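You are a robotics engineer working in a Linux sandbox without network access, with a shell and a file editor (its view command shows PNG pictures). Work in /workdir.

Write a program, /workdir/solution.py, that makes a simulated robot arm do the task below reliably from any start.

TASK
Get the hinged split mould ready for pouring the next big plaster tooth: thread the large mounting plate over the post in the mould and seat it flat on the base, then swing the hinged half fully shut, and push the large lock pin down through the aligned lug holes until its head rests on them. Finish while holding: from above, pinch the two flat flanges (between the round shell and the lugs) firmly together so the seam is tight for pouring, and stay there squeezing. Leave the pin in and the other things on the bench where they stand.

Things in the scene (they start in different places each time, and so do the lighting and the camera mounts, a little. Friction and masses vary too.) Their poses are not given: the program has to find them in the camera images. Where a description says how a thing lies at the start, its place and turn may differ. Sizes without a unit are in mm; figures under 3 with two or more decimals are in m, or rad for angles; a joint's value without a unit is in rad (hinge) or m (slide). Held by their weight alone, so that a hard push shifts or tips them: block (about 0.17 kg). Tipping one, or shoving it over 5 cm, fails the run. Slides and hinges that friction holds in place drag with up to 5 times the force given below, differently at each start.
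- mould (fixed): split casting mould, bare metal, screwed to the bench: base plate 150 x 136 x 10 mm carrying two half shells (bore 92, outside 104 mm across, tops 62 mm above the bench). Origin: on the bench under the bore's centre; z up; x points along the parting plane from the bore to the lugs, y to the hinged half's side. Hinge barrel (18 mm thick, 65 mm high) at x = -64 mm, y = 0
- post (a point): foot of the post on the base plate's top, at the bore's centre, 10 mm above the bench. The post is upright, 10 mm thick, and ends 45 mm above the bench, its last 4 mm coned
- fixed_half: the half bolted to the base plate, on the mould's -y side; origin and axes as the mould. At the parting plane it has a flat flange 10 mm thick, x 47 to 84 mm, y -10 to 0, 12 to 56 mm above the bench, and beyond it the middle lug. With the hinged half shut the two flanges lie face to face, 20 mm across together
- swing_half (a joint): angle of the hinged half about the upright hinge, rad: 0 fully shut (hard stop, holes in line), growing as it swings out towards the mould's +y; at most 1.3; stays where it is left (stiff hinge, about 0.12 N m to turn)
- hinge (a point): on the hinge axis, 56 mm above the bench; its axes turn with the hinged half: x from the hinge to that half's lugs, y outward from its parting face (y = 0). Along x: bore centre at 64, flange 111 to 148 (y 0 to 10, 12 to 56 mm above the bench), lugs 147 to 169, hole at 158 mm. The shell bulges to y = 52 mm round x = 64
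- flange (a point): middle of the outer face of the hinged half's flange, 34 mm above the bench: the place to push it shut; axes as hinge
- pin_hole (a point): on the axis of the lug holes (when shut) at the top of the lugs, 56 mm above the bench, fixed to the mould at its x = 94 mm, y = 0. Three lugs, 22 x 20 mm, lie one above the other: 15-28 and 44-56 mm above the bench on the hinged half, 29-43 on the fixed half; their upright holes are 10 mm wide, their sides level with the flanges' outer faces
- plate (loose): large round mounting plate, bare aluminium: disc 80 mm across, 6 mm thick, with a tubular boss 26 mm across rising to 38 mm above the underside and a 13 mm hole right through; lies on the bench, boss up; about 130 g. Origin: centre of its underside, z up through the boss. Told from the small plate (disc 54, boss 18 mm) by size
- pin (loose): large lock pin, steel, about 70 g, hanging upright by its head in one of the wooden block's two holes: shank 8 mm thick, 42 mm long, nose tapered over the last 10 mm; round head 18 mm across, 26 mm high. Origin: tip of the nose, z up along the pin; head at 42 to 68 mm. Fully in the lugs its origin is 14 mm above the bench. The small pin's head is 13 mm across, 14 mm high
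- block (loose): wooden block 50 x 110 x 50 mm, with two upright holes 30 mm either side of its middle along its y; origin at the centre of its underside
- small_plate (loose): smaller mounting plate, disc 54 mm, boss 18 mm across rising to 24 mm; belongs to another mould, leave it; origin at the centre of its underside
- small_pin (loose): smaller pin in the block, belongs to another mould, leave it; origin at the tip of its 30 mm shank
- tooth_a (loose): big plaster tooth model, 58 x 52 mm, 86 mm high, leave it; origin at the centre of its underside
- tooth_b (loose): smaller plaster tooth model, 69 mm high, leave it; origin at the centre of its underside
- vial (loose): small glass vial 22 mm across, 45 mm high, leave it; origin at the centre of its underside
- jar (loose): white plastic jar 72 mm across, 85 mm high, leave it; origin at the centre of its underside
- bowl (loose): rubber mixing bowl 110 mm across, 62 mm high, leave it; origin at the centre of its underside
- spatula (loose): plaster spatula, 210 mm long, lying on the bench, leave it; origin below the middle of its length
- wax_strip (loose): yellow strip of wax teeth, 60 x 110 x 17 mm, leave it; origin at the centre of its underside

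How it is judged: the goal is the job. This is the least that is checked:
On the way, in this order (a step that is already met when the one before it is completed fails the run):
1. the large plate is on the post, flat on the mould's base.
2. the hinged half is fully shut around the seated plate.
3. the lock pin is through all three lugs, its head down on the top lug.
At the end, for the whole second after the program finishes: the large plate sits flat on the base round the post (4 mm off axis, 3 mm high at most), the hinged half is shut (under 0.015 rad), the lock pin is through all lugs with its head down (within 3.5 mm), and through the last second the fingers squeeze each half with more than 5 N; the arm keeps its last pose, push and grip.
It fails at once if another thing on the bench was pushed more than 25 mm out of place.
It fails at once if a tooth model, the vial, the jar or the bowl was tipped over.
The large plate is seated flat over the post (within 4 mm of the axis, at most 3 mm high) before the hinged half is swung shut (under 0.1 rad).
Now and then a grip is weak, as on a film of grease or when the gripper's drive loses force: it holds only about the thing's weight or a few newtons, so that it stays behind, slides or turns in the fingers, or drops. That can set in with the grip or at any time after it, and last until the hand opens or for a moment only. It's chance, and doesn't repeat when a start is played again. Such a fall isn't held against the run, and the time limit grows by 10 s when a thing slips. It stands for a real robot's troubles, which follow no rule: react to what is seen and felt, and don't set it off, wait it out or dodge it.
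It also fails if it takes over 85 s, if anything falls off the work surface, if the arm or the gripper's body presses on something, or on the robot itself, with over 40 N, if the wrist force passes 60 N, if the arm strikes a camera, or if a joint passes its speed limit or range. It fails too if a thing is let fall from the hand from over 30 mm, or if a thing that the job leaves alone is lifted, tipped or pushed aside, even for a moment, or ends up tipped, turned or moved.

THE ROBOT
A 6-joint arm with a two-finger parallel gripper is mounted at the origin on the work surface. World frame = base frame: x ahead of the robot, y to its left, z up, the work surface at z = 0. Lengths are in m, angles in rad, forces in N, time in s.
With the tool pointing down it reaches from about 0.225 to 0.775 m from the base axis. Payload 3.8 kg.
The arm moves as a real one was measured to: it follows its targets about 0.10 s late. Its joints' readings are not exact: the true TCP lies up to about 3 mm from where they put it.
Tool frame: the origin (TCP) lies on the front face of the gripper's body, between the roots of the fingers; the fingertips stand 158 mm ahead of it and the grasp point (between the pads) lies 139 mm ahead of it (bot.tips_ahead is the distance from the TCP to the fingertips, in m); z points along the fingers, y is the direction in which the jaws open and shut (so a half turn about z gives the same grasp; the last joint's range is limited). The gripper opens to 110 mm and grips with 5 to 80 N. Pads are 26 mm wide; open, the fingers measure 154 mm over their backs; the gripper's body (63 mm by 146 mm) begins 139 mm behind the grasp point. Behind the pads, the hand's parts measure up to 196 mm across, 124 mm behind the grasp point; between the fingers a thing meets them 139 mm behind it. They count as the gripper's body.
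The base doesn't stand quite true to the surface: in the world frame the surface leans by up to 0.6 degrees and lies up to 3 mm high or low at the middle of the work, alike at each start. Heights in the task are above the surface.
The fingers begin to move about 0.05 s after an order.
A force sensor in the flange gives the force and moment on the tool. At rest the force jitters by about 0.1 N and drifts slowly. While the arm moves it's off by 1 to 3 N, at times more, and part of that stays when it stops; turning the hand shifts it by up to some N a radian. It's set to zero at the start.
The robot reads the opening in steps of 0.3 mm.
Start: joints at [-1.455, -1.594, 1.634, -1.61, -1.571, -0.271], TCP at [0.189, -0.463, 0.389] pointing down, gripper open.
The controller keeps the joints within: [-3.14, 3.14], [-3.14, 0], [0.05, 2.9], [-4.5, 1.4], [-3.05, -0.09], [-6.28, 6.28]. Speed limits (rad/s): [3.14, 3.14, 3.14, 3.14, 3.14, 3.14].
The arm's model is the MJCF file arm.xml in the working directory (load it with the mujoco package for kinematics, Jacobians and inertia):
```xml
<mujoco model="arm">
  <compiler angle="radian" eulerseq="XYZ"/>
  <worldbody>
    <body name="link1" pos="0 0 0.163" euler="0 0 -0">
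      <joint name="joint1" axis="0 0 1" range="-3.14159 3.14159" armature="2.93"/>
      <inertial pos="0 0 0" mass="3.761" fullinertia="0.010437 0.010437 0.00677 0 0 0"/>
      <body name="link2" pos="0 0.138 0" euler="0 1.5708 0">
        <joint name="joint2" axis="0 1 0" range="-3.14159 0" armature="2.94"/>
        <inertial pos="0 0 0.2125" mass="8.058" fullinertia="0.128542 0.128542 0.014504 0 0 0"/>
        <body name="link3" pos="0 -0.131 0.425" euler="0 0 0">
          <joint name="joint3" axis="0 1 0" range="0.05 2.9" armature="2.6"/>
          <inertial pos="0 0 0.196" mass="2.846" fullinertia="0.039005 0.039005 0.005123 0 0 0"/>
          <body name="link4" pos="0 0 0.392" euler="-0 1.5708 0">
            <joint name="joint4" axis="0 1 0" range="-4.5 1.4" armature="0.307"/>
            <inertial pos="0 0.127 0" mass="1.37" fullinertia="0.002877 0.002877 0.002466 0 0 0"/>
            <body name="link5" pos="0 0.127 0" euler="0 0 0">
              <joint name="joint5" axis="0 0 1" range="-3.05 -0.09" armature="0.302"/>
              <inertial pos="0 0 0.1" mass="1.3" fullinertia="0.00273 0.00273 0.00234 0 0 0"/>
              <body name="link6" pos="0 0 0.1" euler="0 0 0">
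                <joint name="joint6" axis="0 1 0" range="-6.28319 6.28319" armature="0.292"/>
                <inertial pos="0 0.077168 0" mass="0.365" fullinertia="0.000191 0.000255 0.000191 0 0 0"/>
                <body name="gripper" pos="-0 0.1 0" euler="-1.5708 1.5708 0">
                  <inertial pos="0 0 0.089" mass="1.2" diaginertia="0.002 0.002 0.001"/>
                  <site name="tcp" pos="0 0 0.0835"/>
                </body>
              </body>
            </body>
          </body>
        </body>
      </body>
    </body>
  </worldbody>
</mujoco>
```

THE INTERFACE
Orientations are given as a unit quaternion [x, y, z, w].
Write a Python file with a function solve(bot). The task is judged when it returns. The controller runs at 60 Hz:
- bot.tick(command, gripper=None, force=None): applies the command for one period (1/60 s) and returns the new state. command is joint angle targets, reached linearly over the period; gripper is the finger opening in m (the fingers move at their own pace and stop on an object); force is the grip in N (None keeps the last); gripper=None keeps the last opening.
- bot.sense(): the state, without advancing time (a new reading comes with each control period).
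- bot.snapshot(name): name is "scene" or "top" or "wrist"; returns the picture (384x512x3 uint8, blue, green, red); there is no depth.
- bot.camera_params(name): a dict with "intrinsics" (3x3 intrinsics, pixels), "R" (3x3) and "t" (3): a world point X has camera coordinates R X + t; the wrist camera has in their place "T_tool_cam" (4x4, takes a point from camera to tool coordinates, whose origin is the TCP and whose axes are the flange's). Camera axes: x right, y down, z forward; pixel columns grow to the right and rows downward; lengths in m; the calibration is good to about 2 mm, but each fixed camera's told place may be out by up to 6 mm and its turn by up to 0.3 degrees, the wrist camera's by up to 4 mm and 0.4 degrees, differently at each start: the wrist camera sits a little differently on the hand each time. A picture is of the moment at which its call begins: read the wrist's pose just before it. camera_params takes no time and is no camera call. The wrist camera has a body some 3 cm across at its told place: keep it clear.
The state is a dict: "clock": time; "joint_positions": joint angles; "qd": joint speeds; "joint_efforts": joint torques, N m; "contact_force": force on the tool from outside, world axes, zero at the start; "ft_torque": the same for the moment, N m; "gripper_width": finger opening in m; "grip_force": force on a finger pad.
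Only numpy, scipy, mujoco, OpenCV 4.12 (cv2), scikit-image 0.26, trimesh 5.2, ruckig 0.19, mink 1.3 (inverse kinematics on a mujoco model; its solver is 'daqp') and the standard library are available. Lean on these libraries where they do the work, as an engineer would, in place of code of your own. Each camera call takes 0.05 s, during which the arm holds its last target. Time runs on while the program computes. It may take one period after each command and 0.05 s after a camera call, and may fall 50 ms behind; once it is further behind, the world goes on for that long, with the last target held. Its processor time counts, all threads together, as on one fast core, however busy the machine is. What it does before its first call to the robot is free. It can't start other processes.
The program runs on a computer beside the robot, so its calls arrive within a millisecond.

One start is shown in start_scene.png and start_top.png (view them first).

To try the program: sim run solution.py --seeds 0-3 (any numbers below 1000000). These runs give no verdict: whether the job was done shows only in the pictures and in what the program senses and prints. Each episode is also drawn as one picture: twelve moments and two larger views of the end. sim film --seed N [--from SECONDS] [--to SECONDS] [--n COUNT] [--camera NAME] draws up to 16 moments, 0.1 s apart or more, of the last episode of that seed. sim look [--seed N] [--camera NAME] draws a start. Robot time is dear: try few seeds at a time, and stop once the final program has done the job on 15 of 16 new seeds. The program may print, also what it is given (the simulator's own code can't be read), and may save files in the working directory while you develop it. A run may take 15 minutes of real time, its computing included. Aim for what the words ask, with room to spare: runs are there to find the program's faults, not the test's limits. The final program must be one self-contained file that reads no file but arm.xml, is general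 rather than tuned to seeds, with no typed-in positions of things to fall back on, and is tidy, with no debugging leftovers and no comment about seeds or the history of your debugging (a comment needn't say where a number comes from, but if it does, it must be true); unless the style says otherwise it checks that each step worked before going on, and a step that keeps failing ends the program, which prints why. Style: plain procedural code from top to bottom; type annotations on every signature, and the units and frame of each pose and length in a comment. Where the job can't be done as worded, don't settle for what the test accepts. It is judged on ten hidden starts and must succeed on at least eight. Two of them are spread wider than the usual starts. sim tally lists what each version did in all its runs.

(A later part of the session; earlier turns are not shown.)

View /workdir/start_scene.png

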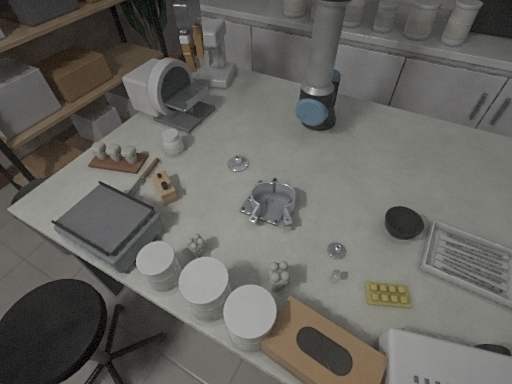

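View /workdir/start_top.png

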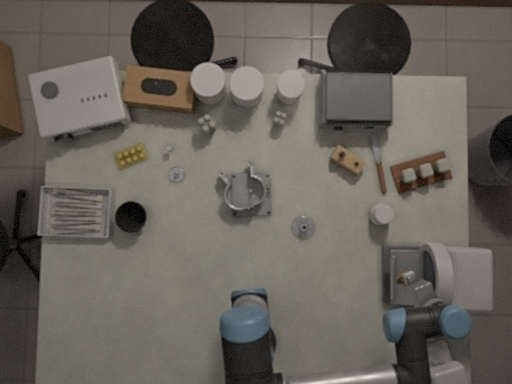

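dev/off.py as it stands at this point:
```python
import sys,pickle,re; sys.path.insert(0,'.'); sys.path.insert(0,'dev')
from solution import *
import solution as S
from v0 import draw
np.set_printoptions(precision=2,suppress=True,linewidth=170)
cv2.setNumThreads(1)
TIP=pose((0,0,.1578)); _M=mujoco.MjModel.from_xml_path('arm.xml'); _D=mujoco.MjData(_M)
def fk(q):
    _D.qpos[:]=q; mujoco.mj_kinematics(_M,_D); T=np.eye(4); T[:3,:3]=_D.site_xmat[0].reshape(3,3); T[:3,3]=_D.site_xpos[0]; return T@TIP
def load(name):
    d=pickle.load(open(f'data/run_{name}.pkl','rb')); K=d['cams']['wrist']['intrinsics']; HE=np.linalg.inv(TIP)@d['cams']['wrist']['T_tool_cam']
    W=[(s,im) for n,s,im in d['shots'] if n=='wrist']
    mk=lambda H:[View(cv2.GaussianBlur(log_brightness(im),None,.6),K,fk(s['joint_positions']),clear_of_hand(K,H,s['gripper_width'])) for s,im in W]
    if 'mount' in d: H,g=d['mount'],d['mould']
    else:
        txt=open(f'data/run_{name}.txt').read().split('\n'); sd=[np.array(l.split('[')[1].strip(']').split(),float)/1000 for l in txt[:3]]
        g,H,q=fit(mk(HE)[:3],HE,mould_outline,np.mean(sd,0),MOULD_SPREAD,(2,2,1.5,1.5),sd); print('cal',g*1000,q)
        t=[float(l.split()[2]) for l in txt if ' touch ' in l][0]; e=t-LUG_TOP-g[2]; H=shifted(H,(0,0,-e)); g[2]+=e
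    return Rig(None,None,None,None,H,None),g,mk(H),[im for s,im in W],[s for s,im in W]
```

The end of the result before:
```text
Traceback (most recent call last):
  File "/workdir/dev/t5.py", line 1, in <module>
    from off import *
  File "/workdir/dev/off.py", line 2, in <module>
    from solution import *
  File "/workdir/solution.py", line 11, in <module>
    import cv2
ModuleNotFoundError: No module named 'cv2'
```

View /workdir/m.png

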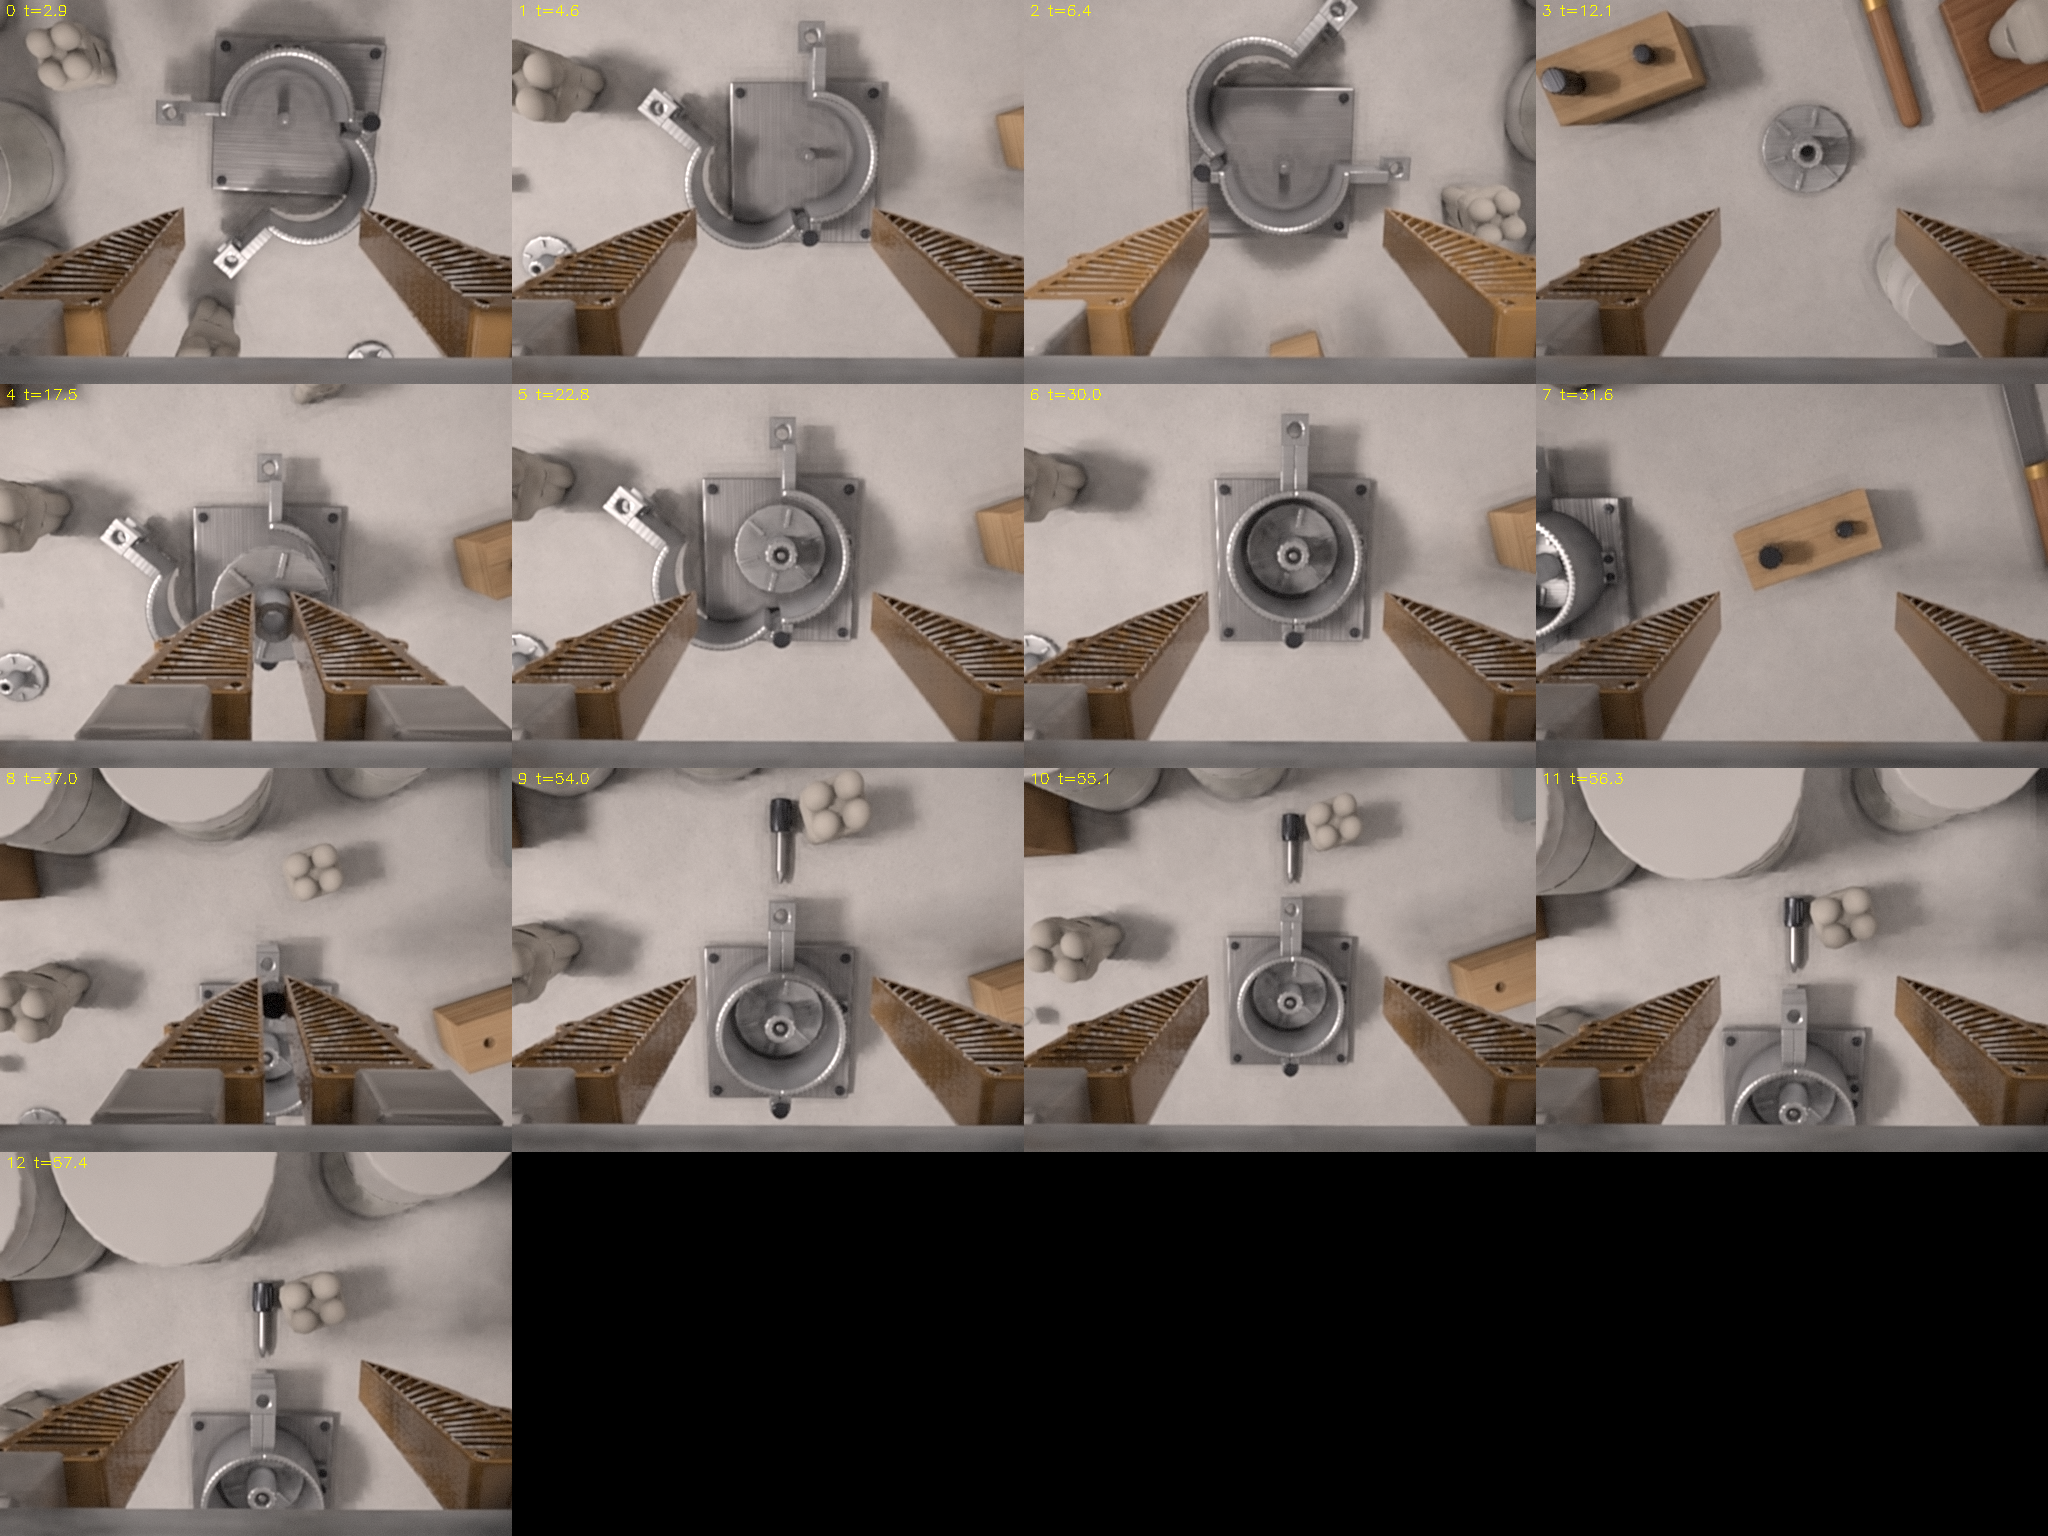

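```bash
cd /workdir; python dev/t5.py
```

View /workdir/m.png

```text
cal [ 615.05   30.53   -0.9     1.22    0.33 -167.17  860.22] 0.7001886963844299
Traceback (most recent call last):
  File "/workdir/dev/t5.py", line 4, in <module>
    rig,g,V,I,_=load(name); H=rig.mount
                ~~~~^^^^^^
  File "/workdir/dev/off.py", line 18, in load
    t=[float(l.split()[2]) for l in txt if ' touch ' in l][0]; e=t-LUG_TOP-g[2]; H=shifted(H,(0,0,-e)); g[2]+=e
       ~~~~~^^^^^^^^^^^^^^
ValueError: could not convert string to float: 'None'
```

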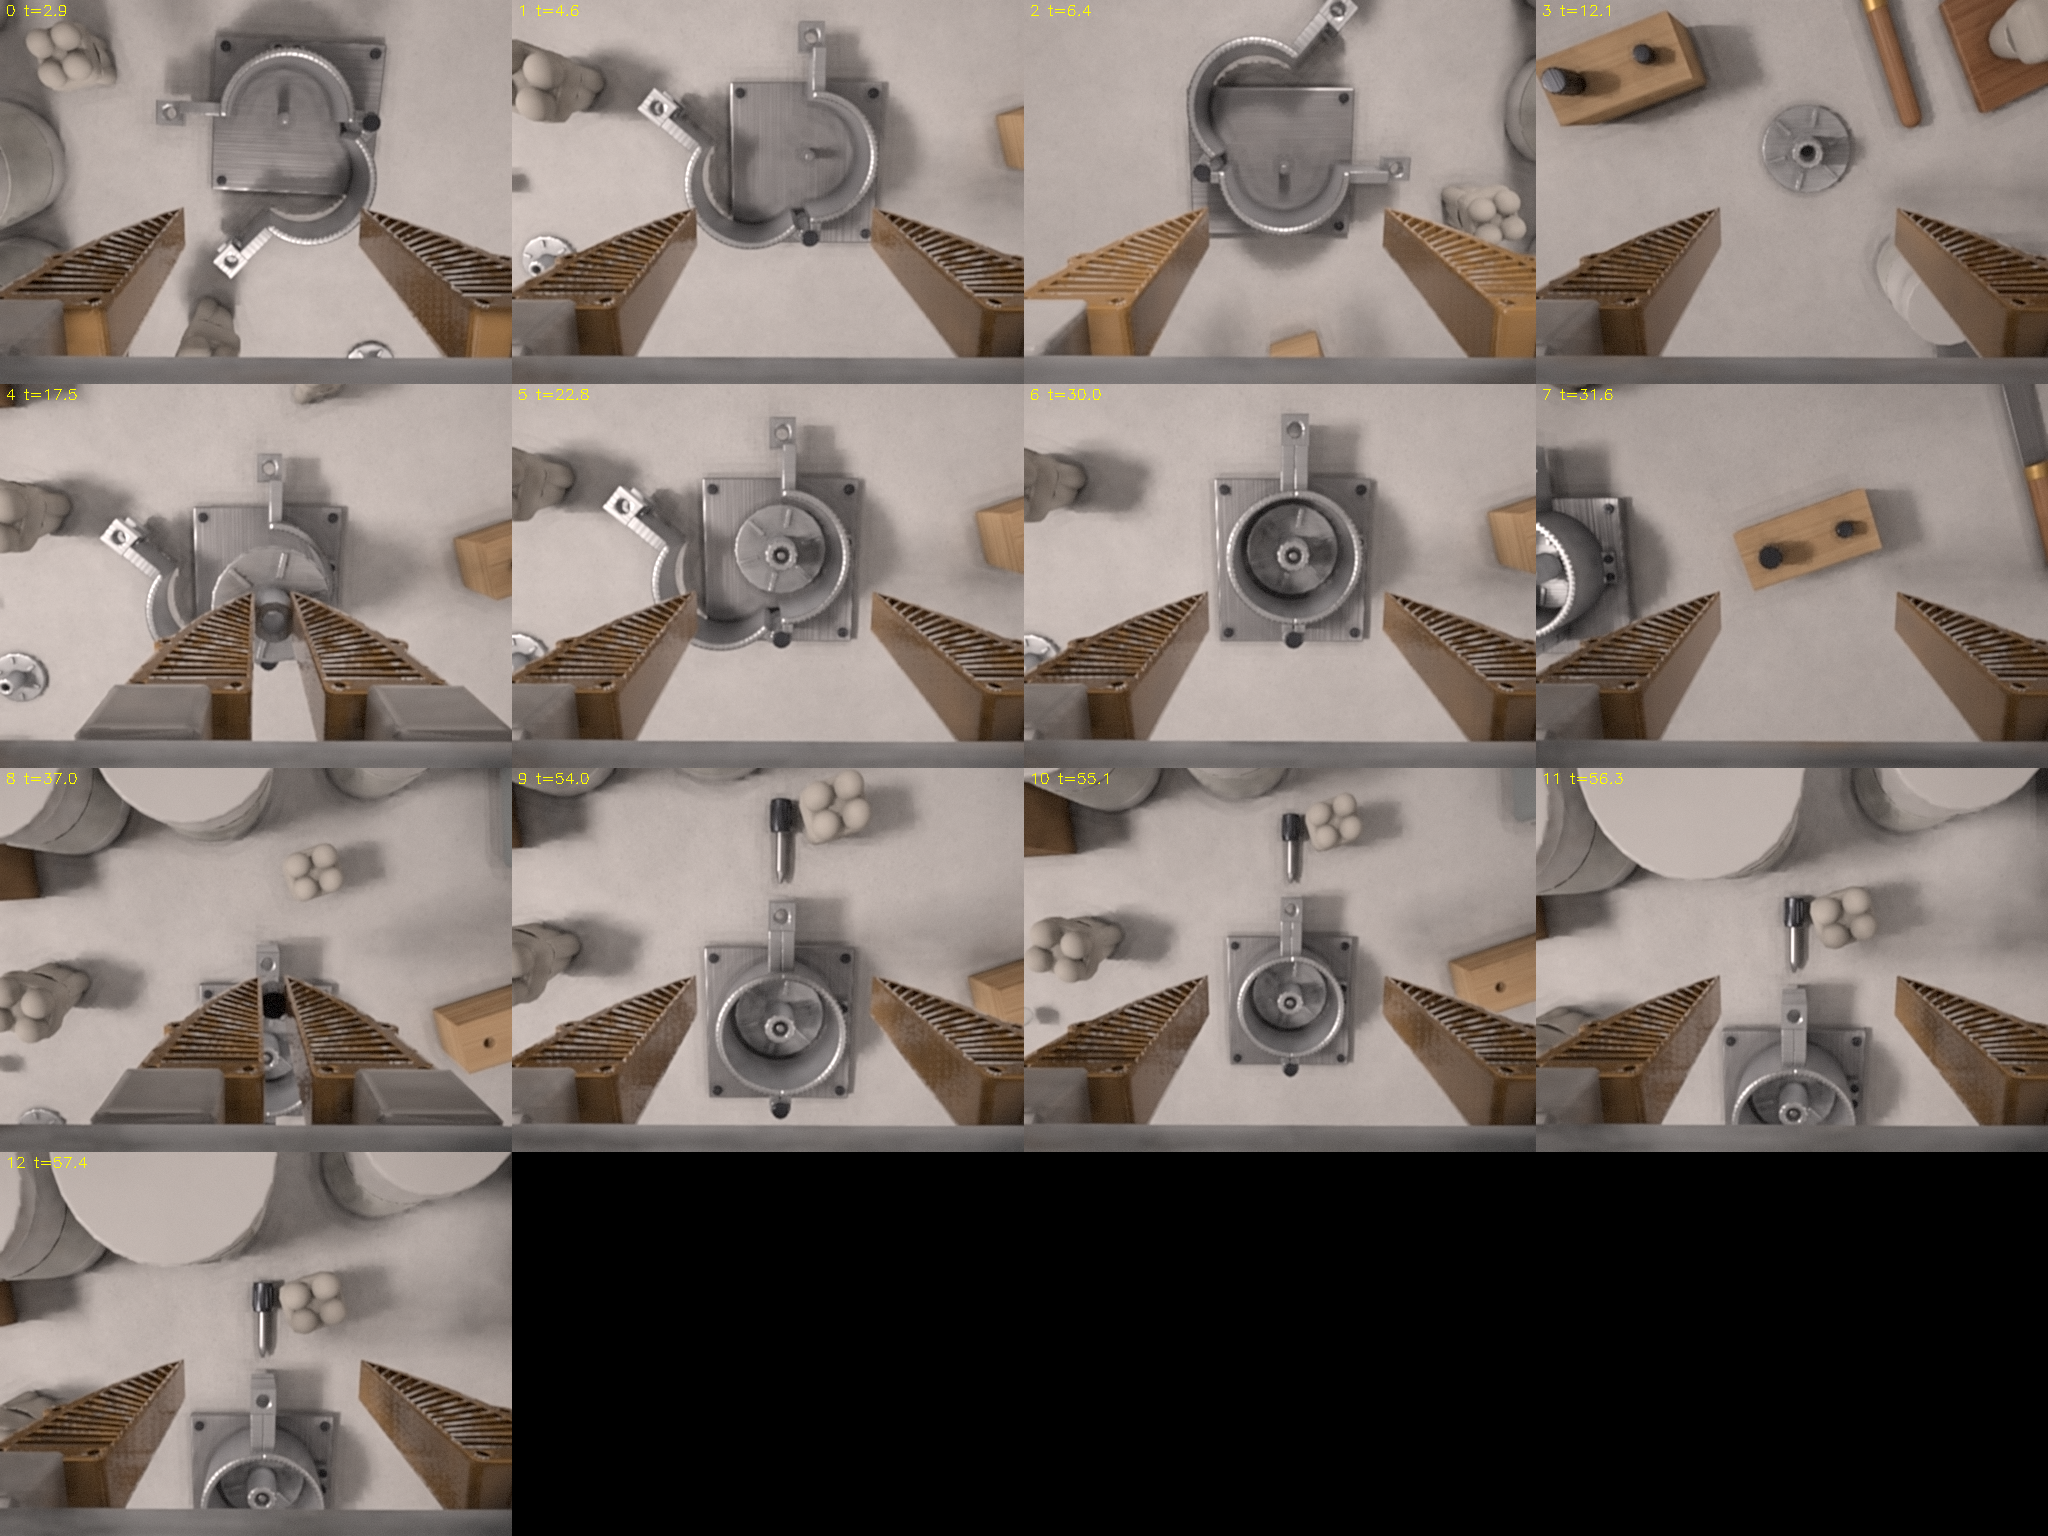

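```bash
cd /workdir; sed -i "s/t=\[float(l.split()\[2\]) for l in txt if ' touch ' in l\]\[0\]/t=float([l.split()[2] for l in txt if ' touch ' in l][0])/" dev/off.py; python dev/t5.py
```

```text
cal [ 615.05   30.53   -0.9     1.22    0.33 -167.17  860.22] 0.7001886963844299
[(array([-0.06, -1.44,  6.08]), 0.23), (array([ 0.15,  8.1 , 14.96]), 0.223), (array([-0.11,  7.  , 14.94]), 0.222), (array([ 0.3 , -4.7 ,  0.53]), 0.19), (array([ 0.03, -5.69,  0.58]), 0.19), (array([ 0.02, -5.76,  0.71]), 0.19), (array([ 0.04, -5.66,  0.47]), 0.189), (array([  0.24,   4.45, -10.75]), 0.189)]
unmoved (array([ 0., -0.,  0.]), 0.19945304095745087)
[(array([-0.34, -1.78, -0.81]), 0.297), (array([-0.4 , -2.09, -0.84]), 0.289), (array([-0.39, -2.14, -0.92]), 0.288), (array([-0.45, -2.39, -0.88]), 0.286), (array([ 0.09,  1.05, -2.66]), 0.26), (array([-0.49, 11.65,  4.59]), 0.22), (array([-1.47,  6.22,  7.1 ]), 0.217), (array([-0.57, 13.35,  5.51]), 0.216)]
unmoved (array([-0., -0., -0.]), 0.253365159034729)
0.69 [ 518. -343.    1.] | 0.23 [ 616. -228.    1.] | 0.11 [ 581. -510.    1.] | 
0.61 [ 518. -344.   13.] | 0.26 [ 612. -228.   -8.] | 0.18 [ 604. -166.  -10.] | 
0.70 [616.  30.  10.] | 0.76 [616.  30.  13.] | 0.21 [615.  30.  17.] | 
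0.74 [ 605. -207.    2.] | 0.70 [ 600. -178.   10.] | 0.45 [ 609. -236.   10.] | 
0.31 [708.  16.  18.] | 0.27 [708.  16.  31.] | 
0.43 [785.  -7.  10.] | 0.41 [745.   8.  10.] | 0.32 [610. -31.  10.] | 0.06 [558. 104.  61.] | 0.36 [634.  85.  10.] | 0.25 [661.  40.  10.] | 
0.41 [785.  -6.  10.] | 0.38 [745.   8.  10.] | 0.41 [610. -28.  10.] | 0.30 [850. 102.  10.] | 0.25 [579.  97.  10.] | 0.35 [844. 220.  10.] | 
0.56 [787.  -3.  11.] | 0.42 [745.   8.  10.] | 0.11 [718. 226.  60.] | 0.32 [833.   7.  10.] | 0.16 [665.  23.  60.] | 0.29 [ 845. -198.   10.] | 
0.41 [786.  -5.  10.] | 0.45 [745.   9.  10.] | 0.40 [726. 205.  10.] | 0.28 [833.   4.  10.] | 0.23 [838. 134.  10.] | 0.16 [664.  24.  60.] | 
0.36 [537.  48.  10.] | 0.48 [677. 164.  10.] | 0.20 [617. -33.  10.] | 0.24 [574. -26.  10.] | 0.17 [608. 104.  60.] | 0.44 [532. -22.  10.] | 
0.58 [679. 153.  10.] | 0.37 [570. -26.  10.] | 0.30 [534.  40.  10.] | 0.36 [636. -37.  10.] | 0.23 [598. 132.  10.] | 0.34 [688. 246.  10.] | 
0.36 [649. -36.  10.] | 0.40 [538.  55.  10.] | 0.33 [667. 130.  10.] | 0.26 [568. -26.  10.] | 0.19 [580. 129.  10.] | 0.42 [547.  98.  11.] | 
0.17 [ 540. -435.   60.] | 0.18 [ 606. -237.   61.] | 0.19 [ 586. -174.   61.] | 0.36 [ 619. -432.   11.] | 0.34 [ 591. -485.   10.] | 0.34 [ 533. -507.   10.] | 
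0.52 [678. 158.  10.] | 0.34 [571. -26.  10.] | 0.24 [623. -35.  10.] | 0.36 [534.  39.  10.] | 0.26 [666. 102.  61.] | 0.11 [609. 113.  60.] | 
0.31 [572. -26.  10.] | 0.23 [619. -34.  10.] | 0.41 [639.  84.  10.] | 0.32 [534.  39.  10.] | 0.26 [603.  90.  10.] | 0.36 [574.  37.  10.] | 
0.39 [ 619. -416.   11.] | 0.37 [653. -52.  10.] | 0.29 [555.  27.  10.] | 0.23 [ 591. -257.   60.] | 0.33 [650.  20.  11.] | 0.32 [593.  -2.  10.] | 
cal [ 618.5  -103.18   -4.21   -0.17   -7.19 -571.84  863.95] 0.6923930048942566
[(array([ 0.29, 12.84, 13.41]), 0.18), (array([ 0.01, 11.53, 13.45]), 0.179), (array([-0.27, 10.23, 13.5 ]), 0.179), (array([ 0.51,  7.36, -5.41]), 0.165), (array([ 0.52,  7.5 , -5.7 ]), 0.165), (array([ 0.24,  6.17, -5.28]), 0.165), (array([ 0.25,  6.27, -5.51]), 0.165), (array([ 0.05, -1.15,  1.45]), 0.149)]
unmoved (array([ 0., -0.,  0.]), 0.1492210477590561)
[(array([-0.19, -1.34, -0.17]), 0.297), (array([-0.26, -1.77, -0.14]), 0.288), (array([-0.25, -1.87, -0.25]), 0.285), (array([ 0.2 ,  2.12, -1.79]), 0.279), (array([-0.32, -2.18, -0.26]), 0.275), (array([ 0.51,  0.54, -3.66]), 0.271), (array([ 0.65,  6.2 , -3.64]), 0.267), (array([-2.15,  3.98,  7.18]), 0.253)]
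unmoved (array([-0., -0., -0.]), 0.28192582726478577)
0.68 [638. 294.   0.] | 0.13 [706. 381.   1.] | 0.17 [679. 423.   1.] | 
0.39 [641. 294.  36.] | 0.22 [708. 382.   5.] | 0.09 [723. 228. -12.] | 
0.82 [ 619. -103.   10.] | 0.82 [ 619. -103.   11.] | 0.19 [ 618. -104.   13.] | 
0.67 [ 641. -294.    1.] | 0.67 [ 630. -266.    9.] | 0.45 [ 652. -324.    9.] | 
0.32 [ 697. -152.   15.] | 0.12 [ 699. -153.   36.] | 
0.34 [699. -81.  10.] | 0.33 [563. -41.  10.] | 0.27 [560. -79.  10.] | 0.32 [ 664. -147.   10.] | 0.26 [ 602. -163.   10.] | 0.41 [ 638. -181.   10.] | 
0.34 [698. -78.   9.] | 0.30 [ 616. -174.    9.] | 0.50 [ 702. -158.   10.] | 0.21 [550. -84.  10.] | 0.23 [726. -16.   9.] | 0.32 [558. -46.  10.] | 
0.31 [699. -80.   9.] | 0.51 [ 705. -162.    9.] | 0.26 [565. -53.  10.] | 0.29 [ 616. -174.   10.] | 0.33 [557. -88.  10.] | 0.27 [ 649. -144.   10.] | 
0.33 [705. 349.  10.] | 0.08 [730. 399.  60.] | 0.25 [659. 424.  10.] | 0.40 [747. 367.   9.] | 0.08 [704. 440.  60.] | 0.19 [659. 481.  10.] | 
0.54 [ 704. -157.    9.] | 0.27 [554. -78.  10.] | 0.32 [699. -79.  10.] | 0.30 [ 648. -144.   10.] | 0.37 [ 596. -159.   10.] | 0.33 [ 602. -280.   10.] | 
0.21 [ 666. -116.    9.] | 0.27 [551. -63.  10.] | 0.21 [635. -42.  10.] | 0.37 [ 595. -159.   10.] | 0.35 [ 602. -280.   10.] | 0.35 [ 707. -159.   10.] | 
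0.05 [ 617. -406.   60.] | 0.14 [ 526. -417.   60.] | 0.34 [655. -98.  10.] | 0.26 [ 761. -279.   59.] | 0.32 [ 608. -480.   10.] | 0.30 [ 603. -254.   10.] |
```

View /workdir/m.png

```bash
cd /workdir; cat > dev/t6.py <<'E'
from off import *
rig,g,V,I,_=load('221751265'); H=rig.mount; out=[]
for i in (9,10,11,12):
    k=8; im=cv2.resize(I[i],None,fx=k,fy=k,interpolation=cv2.INTER_CUBIC); p=pose((.786,-.004,.0103),(0,0,np.pi-.2))
    p=fit_pose([V[i]],H,LYING_PIN,p,(.005,.005,.001,1e-4,1e-4,.2)); draw(im,V[i].intrinsics,V[i].carrier@H,placed(p,LYING_PIN),k); u=project(V[i].intrinsics,V[i].carrier@H,point_in(p,(.02,0,0))[None])[0]*k
    out.append(cv2.getRectSubPix(im,(400,850),tuple(u))); print(p[:3,3]*1000,yaw_of(p))
cv2.imwrite('m2.png',np.hstack(out))
E
python dev/t6.py
```

View /workdir/m2.png

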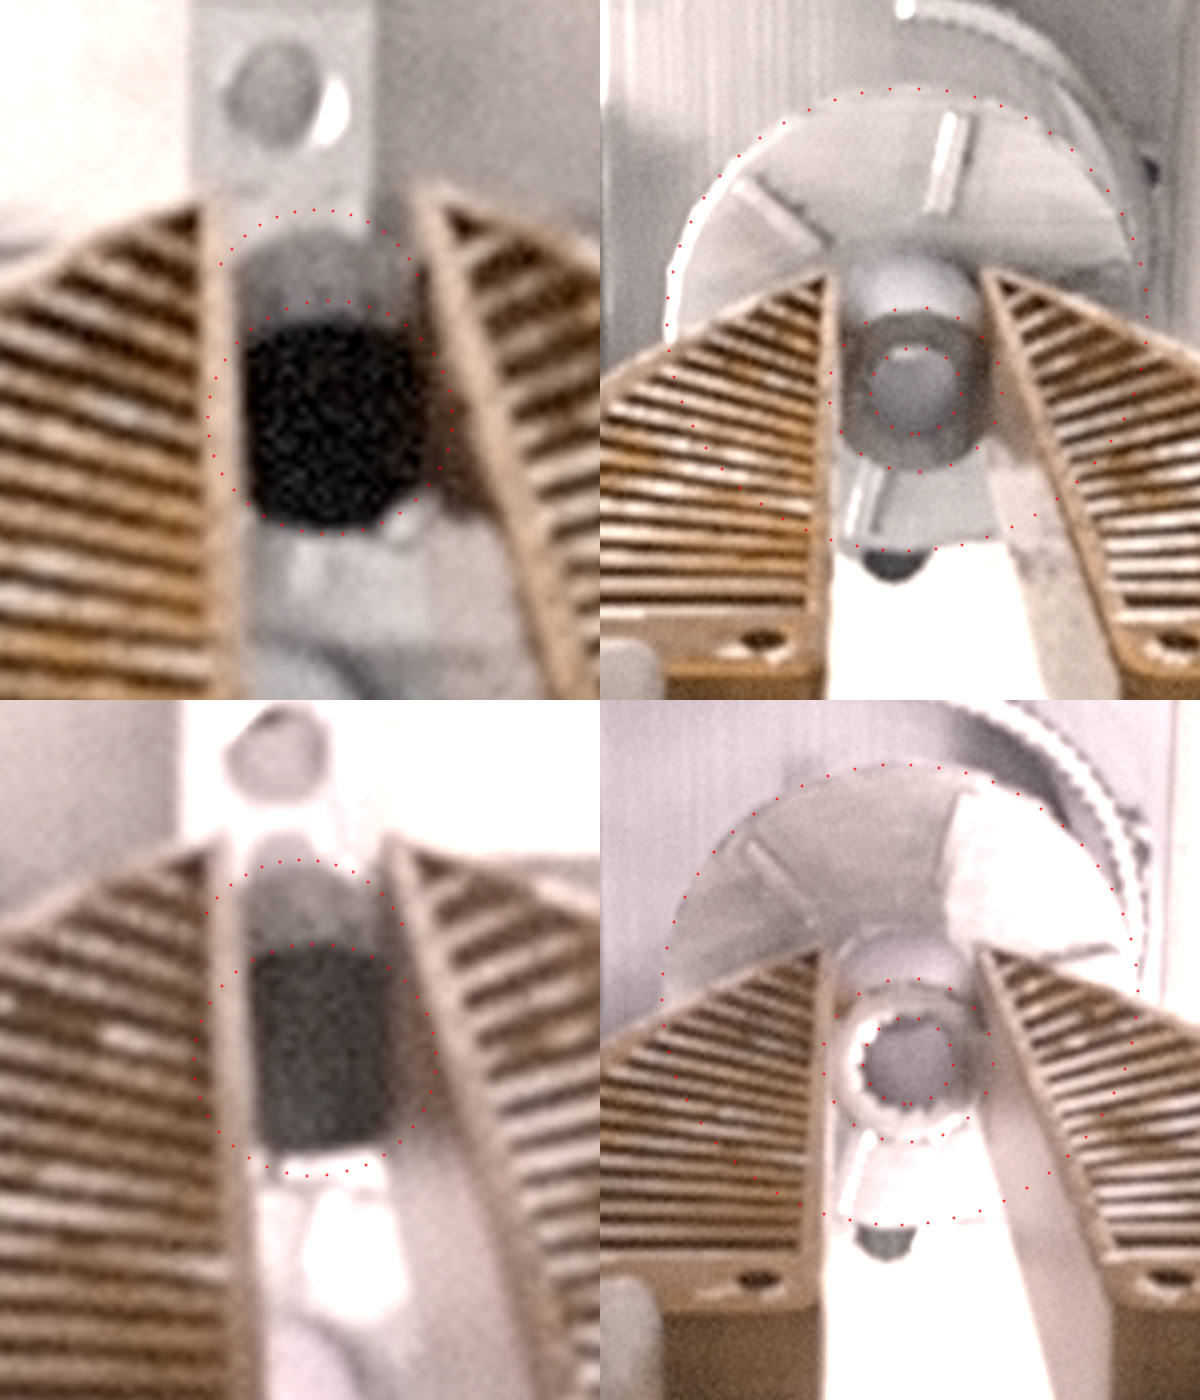

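```text
cal [ 615.05   30.53   -0.9     1.22    0.33 -167.17  860.22] 0.7001886963844299
[786.16  -3.25  10.32] 2.9586236340472016
[785.92  -3.59  10.31] 2.9592519297912383
[786.6   -3.    10.51] 2.9623465399949804
[786.58  -2.97  10.44] 2.9616505112406077
```

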